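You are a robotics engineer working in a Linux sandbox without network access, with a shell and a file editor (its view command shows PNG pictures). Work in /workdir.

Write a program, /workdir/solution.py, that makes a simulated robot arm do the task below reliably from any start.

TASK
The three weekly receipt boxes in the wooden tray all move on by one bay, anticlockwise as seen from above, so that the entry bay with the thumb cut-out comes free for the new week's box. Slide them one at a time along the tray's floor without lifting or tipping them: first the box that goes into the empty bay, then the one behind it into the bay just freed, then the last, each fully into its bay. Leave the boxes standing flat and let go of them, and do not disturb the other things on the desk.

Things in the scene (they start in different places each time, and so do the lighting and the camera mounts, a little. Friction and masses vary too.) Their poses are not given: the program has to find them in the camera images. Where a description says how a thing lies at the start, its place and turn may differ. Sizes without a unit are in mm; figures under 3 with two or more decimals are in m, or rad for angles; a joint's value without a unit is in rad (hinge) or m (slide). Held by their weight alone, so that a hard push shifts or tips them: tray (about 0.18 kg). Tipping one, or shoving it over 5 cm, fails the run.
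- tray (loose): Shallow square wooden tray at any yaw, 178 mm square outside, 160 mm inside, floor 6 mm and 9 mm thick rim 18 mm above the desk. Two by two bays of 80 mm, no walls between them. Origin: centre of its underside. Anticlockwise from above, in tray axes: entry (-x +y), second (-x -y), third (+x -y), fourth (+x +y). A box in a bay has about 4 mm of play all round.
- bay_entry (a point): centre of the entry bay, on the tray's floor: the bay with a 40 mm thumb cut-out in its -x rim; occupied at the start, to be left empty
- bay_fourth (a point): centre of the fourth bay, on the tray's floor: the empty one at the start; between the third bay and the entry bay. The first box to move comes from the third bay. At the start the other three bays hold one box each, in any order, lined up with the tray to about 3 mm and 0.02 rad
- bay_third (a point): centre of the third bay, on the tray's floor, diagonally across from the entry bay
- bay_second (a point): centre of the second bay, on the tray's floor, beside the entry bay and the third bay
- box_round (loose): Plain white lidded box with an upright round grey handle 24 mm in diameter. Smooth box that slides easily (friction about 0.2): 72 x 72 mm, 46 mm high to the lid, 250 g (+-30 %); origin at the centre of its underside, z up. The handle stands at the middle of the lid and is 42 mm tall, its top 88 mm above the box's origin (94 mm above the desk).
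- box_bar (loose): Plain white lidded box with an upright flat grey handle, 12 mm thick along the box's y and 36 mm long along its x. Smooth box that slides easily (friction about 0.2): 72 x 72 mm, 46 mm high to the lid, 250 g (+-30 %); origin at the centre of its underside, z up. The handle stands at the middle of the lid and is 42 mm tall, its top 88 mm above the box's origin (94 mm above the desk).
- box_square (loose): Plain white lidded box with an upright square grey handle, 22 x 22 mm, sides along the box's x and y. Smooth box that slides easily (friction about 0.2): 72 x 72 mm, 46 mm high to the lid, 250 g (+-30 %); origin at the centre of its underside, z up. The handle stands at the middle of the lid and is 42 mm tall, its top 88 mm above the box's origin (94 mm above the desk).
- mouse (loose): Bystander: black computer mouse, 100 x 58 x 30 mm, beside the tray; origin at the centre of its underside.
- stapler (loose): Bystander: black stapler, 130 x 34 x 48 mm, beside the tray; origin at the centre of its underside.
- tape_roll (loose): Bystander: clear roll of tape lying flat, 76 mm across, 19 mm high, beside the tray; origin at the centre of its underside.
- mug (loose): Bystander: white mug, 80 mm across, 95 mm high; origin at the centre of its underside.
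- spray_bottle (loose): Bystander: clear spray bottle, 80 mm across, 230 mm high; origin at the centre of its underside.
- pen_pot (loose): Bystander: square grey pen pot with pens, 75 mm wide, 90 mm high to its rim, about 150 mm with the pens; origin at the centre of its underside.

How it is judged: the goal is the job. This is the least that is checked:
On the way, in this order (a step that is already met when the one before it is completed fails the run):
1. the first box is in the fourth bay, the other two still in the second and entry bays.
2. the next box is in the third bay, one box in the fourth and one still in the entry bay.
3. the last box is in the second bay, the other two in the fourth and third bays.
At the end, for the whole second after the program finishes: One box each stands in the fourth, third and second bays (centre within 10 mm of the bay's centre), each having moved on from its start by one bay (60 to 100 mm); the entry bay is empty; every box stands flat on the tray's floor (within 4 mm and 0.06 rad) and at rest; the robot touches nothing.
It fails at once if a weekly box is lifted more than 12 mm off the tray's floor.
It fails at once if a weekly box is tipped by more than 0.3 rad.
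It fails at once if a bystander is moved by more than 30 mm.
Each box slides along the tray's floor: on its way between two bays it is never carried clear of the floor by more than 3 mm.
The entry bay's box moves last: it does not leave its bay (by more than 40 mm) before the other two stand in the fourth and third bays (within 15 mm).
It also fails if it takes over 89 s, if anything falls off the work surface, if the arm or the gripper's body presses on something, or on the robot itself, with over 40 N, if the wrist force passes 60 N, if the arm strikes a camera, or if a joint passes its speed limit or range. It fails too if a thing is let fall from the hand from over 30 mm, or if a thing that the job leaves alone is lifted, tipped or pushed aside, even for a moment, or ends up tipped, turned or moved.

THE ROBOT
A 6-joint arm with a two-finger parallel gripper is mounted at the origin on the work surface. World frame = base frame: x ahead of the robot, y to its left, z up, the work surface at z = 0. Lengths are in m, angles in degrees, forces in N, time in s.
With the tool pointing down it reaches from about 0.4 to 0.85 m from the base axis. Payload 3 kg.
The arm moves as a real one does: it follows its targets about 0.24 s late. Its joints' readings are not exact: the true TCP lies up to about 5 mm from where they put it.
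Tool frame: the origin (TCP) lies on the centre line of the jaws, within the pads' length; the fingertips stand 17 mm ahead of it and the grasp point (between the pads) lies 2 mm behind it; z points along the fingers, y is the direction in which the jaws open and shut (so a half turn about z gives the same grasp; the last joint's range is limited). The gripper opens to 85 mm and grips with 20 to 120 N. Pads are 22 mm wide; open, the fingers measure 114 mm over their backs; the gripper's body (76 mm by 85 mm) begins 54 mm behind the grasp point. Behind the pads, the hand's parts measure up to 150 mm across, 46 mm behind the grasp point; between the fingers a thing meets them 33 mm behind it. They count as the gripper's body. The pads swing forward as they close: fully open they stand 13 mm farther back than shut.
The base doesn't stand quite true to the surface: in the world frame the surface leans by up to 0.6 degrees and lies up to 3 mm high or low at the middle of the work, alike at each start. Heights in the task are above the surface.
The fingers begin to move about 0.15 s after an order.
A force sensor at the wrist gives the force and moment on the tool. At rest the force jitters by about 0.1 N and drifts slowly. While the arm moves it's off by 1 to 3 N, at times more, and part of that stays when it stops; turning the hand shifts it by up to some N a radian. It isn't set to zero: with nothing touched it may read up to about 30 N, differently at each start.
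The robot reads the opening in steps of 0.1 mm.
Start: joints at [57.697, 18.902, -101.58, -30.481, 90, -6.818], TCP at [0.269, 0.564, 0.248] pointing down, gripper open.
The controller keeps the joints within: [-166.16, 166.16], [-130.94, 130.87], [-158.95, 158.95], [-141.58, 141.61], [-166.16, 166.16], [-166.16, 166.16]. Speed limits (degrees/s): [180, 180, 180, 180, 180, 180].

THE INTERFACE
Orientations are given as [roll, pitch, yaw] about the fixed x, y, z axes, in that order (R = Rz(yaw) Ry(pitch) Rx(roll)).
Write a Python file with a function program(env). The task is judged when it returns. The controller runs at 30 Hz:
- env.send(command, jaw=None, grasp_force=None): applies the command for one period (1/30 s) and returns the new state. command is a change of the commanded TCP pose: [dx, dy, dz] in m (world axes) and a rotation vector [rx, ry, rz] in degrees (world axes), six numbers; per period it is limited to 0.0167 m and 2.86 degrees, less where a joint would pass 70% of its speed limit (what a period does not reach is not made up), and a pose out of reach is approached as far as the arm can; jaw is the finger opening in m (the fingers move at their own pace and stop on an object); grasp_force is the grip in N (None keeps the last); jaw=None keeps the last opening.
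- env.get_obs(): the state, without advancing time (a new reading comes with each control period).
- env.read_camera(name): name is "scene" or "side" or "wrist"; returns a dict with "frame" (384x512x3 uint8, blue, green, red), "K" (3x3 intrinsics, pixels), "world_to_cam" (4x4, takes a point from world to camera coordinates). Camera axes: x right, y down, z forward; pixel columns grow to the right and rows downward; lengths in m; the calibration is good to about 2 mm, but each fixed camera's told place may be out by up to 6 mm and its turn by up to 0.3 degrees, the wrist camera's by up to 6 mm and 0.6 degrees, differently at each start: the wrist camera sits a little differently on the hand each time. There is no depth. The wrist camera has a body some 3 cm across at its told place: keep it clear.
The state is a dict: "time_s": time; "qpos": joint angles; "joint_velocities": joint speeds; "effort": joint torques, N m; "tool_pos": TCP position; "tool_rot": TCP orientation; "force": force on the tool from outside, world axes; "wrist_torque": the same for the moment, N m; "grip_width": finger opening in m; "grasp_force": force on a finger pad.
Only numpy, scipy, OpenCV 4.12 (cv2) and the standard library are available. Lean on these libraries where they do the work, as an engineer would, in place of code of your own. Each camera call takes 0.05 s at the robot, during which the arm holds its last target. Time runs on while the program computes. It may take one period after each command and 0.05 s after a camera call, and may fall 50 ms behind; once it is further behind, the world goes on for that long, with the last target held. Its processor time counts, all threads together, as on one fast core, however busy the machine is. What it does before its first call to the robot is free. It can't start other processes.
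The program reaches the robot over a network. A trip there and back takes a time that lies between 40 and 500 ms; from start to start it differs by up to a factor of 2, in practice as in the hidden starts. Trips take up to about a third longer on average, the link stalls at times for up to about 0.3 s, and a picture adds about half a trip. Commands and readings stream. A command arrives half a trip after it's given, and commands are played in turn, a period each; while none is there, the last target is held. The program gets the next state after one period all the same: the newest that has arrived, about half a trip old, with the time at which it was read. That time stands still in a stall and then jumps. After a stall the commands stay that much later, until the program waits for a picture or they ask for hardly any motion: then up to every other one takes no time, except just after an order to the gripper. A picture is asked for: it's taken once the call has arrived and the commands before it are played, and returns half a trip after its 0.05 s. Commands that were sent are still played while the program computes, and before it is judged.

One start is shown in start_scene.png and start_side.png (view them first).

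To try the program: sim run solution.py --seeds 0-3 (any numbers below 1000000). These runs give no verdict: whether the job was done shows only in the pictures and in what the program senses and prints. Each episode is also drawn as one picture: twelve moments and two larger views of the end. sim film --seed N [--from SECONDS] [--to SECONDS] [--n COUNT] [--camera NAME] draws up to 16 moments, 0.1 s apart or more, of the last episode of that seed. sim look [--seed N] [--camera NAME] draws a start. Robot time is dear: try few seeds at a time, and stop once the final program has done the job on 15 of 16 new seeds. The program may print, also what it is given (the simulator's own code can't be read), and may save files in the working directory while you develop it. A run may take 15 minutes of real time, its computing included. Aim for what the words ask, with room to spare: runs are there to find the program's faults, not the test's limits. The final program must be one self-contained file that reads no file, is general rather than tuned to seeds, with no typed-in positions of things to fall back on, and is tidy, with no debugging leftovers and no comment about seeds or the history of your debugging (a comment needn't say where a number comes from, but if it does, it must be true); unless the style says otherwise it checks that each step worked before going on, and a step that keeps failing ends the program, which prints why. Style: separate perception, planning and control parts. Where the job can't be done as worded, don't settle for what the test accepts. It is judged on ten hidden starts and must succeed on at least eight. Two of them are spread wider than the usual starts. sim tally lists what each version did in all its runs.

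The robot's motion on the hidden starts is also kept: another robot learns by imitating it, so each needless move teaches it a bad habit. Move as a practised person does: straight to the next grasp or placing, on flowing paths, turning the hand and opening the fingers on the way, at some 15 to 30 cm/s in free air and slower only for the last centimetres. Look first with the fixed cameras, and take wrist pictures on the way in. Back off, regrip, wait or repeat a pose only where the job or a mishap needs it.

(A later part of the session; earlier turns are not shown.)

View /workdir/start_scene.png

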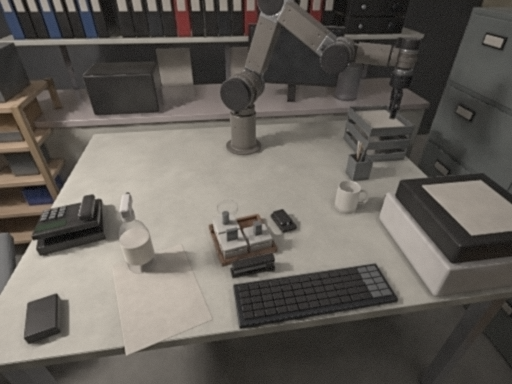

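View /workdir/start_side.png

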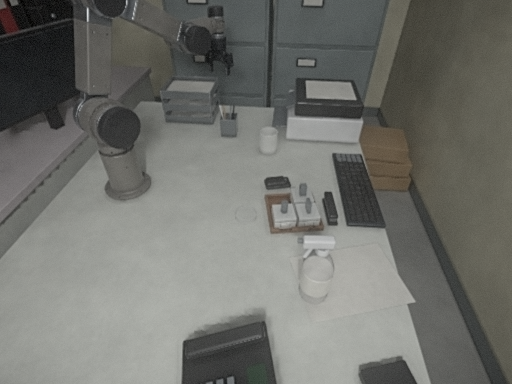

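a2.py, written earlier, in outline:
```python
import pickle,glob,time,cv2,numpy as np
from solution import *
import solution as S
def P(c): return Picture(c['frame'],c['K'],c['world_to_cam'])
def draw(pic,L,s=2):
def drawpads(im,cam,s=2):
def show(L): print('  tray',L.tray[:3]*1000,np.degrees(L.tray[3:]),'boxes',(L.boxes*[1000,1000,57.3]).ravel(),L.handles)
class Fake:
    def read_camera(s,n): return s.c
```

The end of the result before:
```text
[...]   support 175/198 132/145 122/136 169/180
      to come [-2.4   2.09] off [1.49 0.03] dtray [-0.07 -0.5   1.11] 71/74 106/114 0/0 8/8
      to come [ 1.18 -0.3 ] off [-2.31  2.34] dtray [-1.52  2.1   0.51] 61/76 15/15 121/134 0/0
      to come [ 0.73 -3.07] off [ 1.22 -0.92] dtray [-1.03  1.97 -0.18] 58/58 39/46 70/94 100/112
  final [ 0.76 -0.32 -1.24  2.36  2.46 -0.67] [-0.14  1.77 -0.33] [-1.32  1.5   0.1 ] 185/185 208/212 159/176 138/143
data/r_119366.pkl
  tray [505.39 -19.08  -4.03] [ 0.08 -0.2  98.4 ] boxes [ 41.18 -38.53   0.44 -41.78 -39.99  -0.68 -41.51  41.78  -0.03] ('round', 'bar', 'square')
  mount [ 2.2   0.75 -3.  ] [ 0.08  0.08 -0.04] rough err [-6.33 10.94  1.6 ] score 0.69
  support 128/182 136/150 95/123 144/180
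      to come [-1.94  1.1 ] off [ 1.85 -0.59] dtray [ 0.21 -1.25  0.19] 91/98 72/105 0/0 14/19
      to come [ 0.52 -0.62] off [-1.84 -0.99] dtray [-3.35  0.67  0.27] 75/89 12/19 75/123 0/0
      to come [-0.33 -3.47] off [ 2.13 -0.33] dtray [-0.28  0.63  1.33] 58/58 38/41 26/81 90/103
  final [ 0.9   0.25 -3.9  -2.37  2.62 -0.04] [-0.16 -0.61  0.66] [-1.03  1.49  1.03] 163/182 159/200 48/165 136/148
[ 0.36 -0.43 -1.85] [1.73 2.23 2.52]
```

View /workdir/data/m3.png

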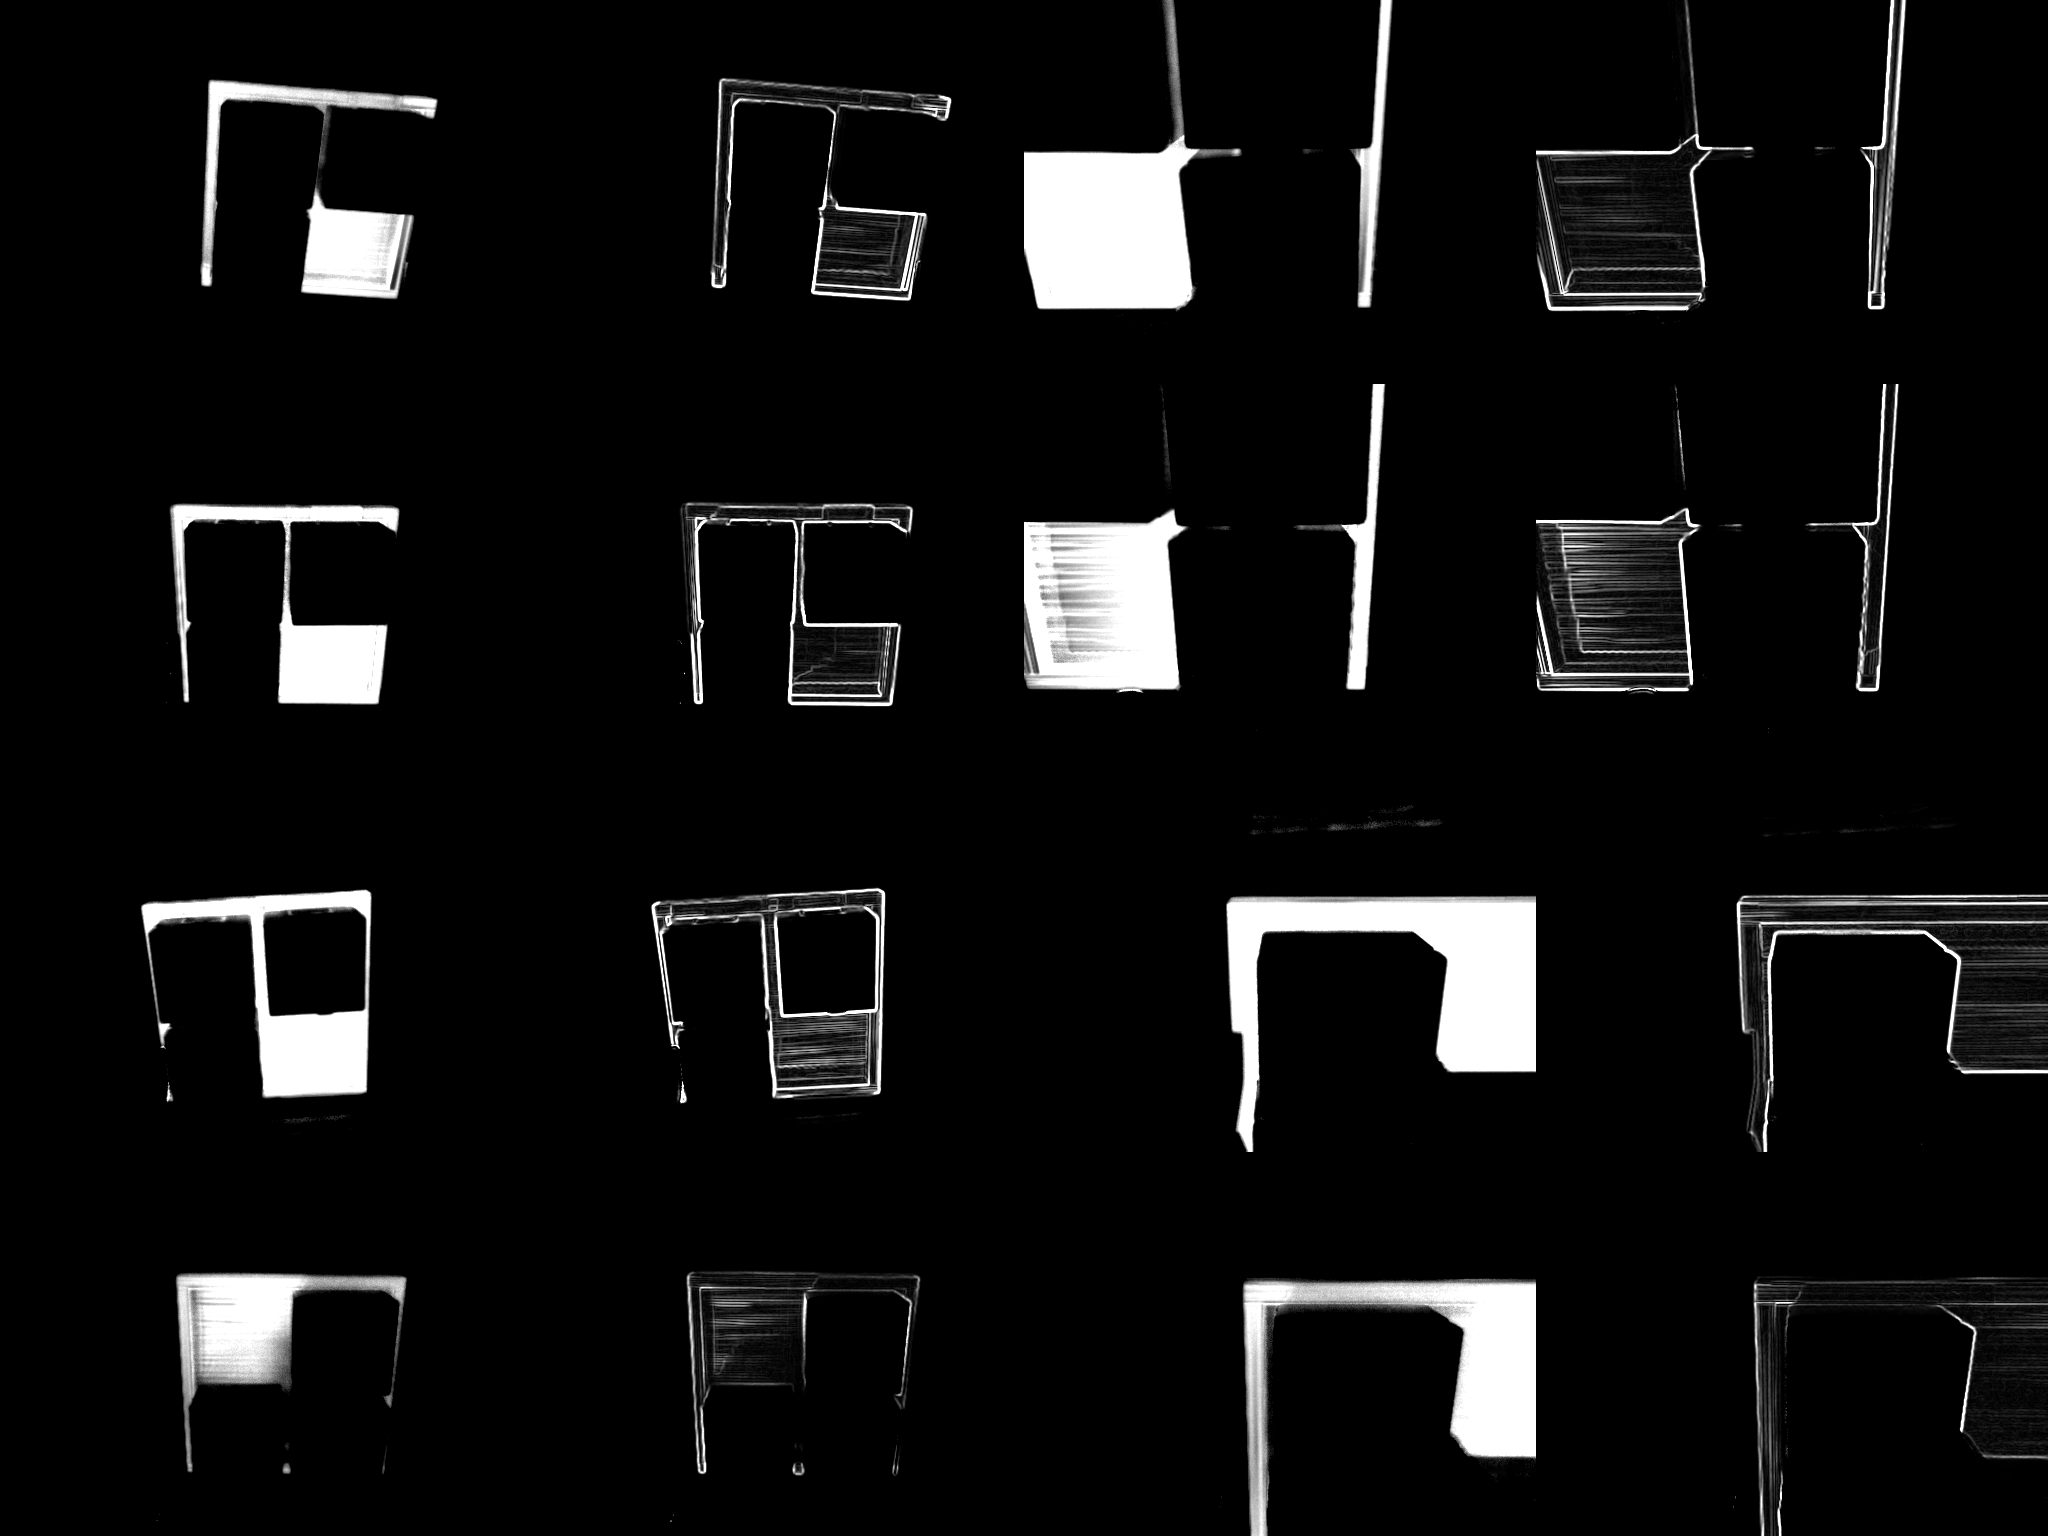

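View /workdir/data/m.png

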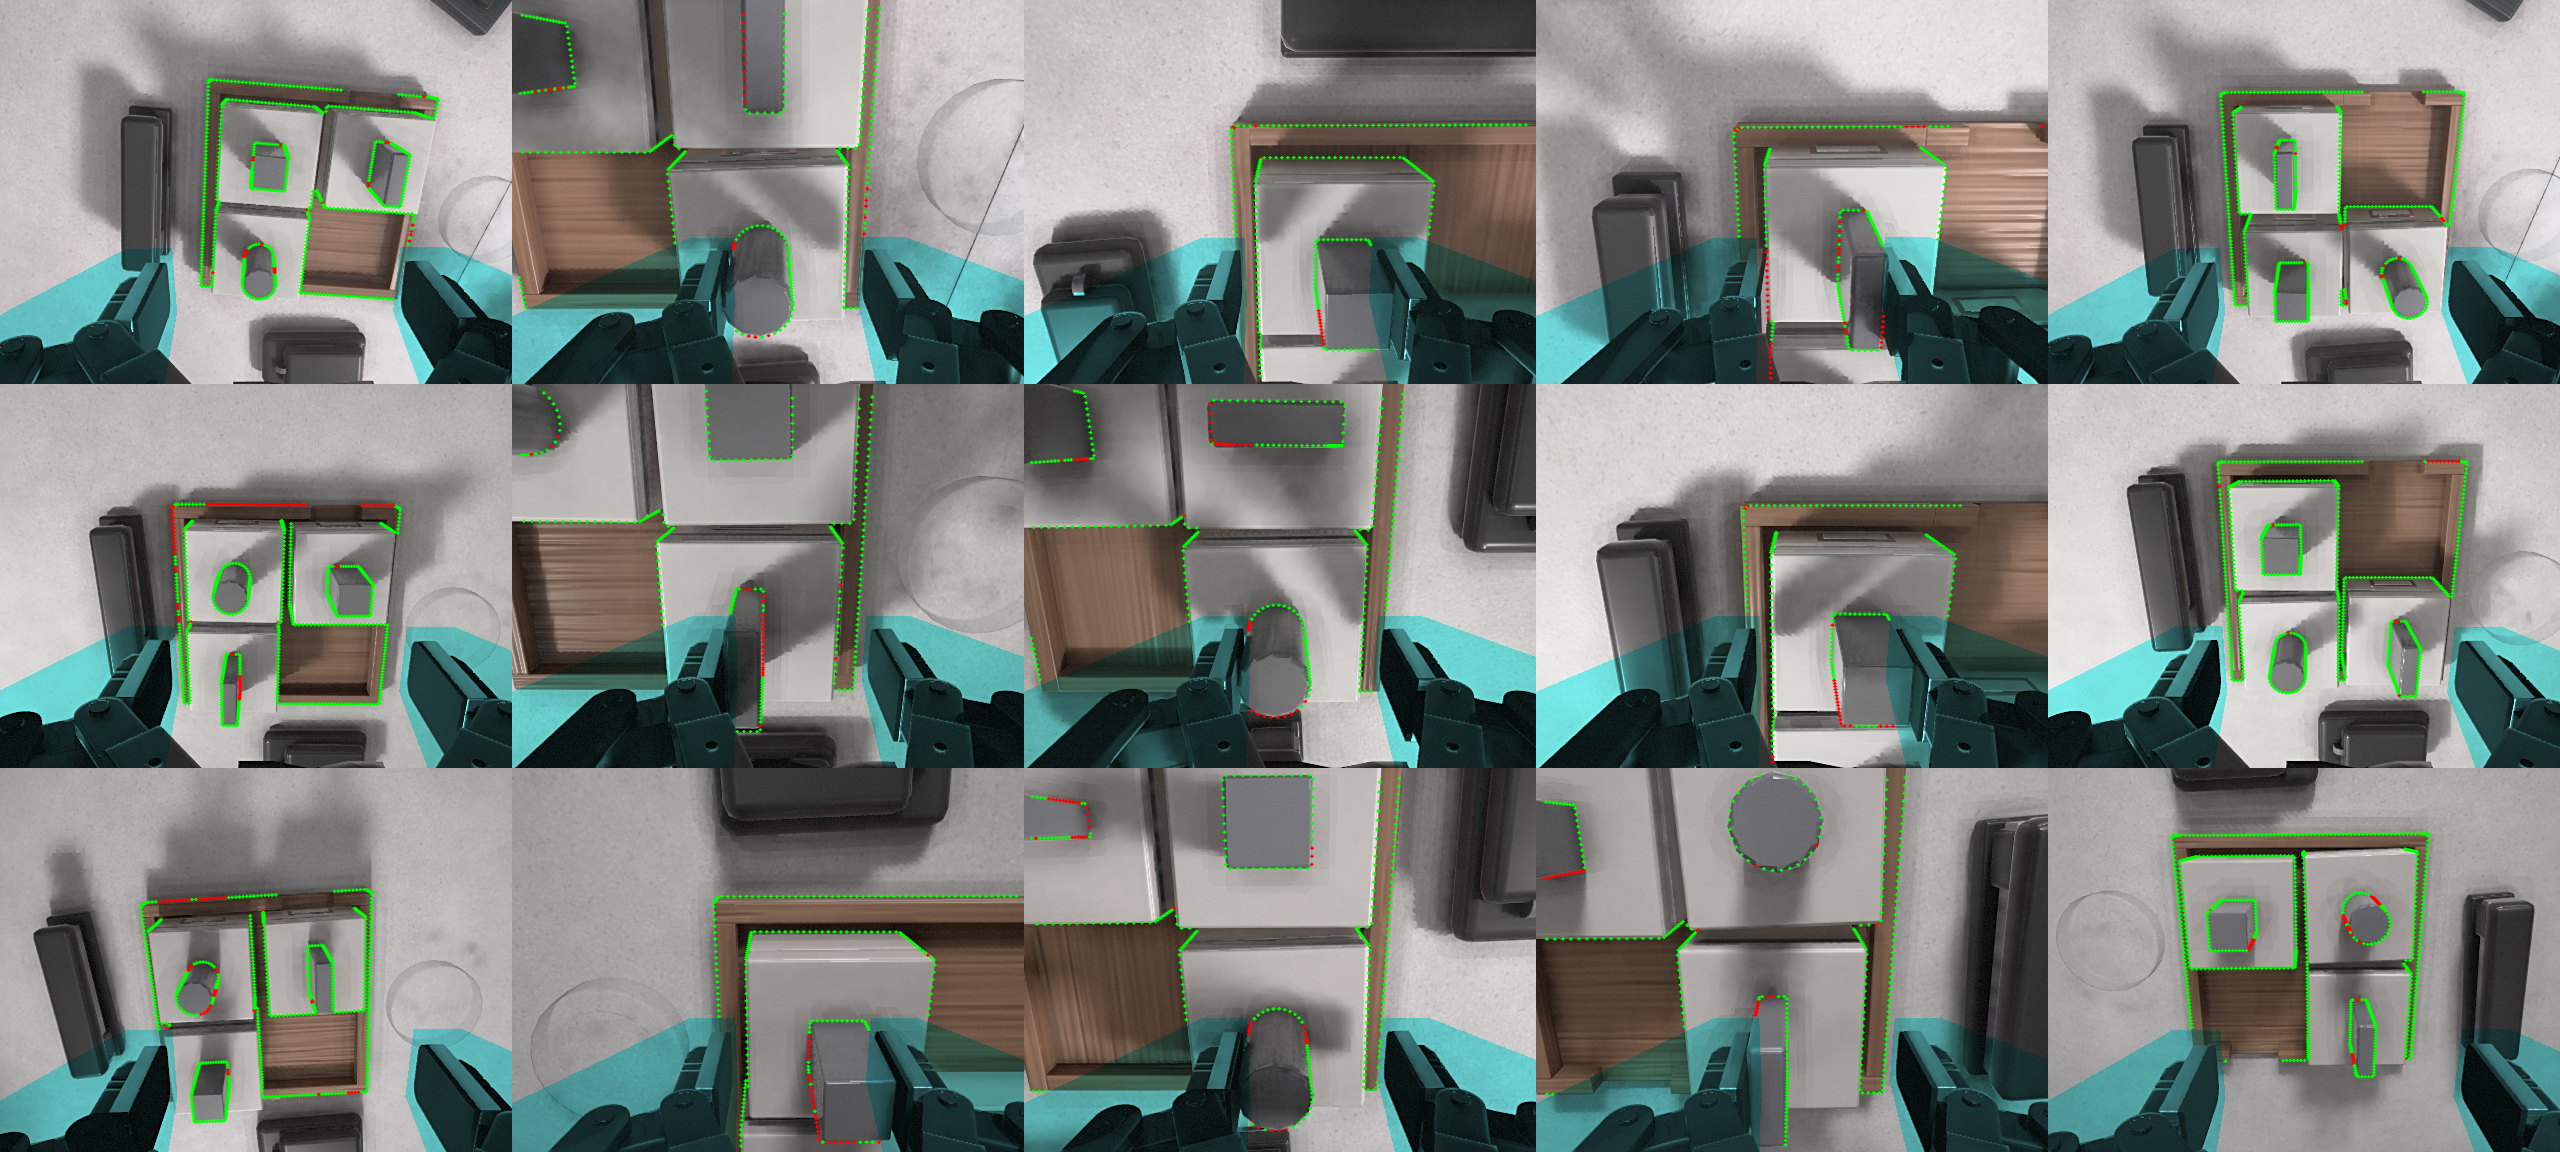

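```bash
cd /workdir; python -c "
from a2 import *
ims=[]
for f,k,(x,y) in (('106142',3,(180,90)),('119366',3,(160,90)),('99867',3,(160,90)),('121379',3,(130,100)),('119522',5,(190,90)),('119366',5,(190,90))):
    c=[e[2] for e in pickle.load(open('data/r_%s.pkl'%f,'rb')) if e[0]=='cam']
    ims.append(cv2.resize((255*(c[k]['frame'][y:y+170,x:x+260]/255)**.75).astype(np.uint8),None,fx=3.8,fy=3.8,interpolation=cv2.INTER_CUBIC))
cv2.imwrite('data/m3.png',np.vstack([np.hstack(ims[i:i+2]) for i in (0,2,4)]))"
```

View /workdir/data/m3.png

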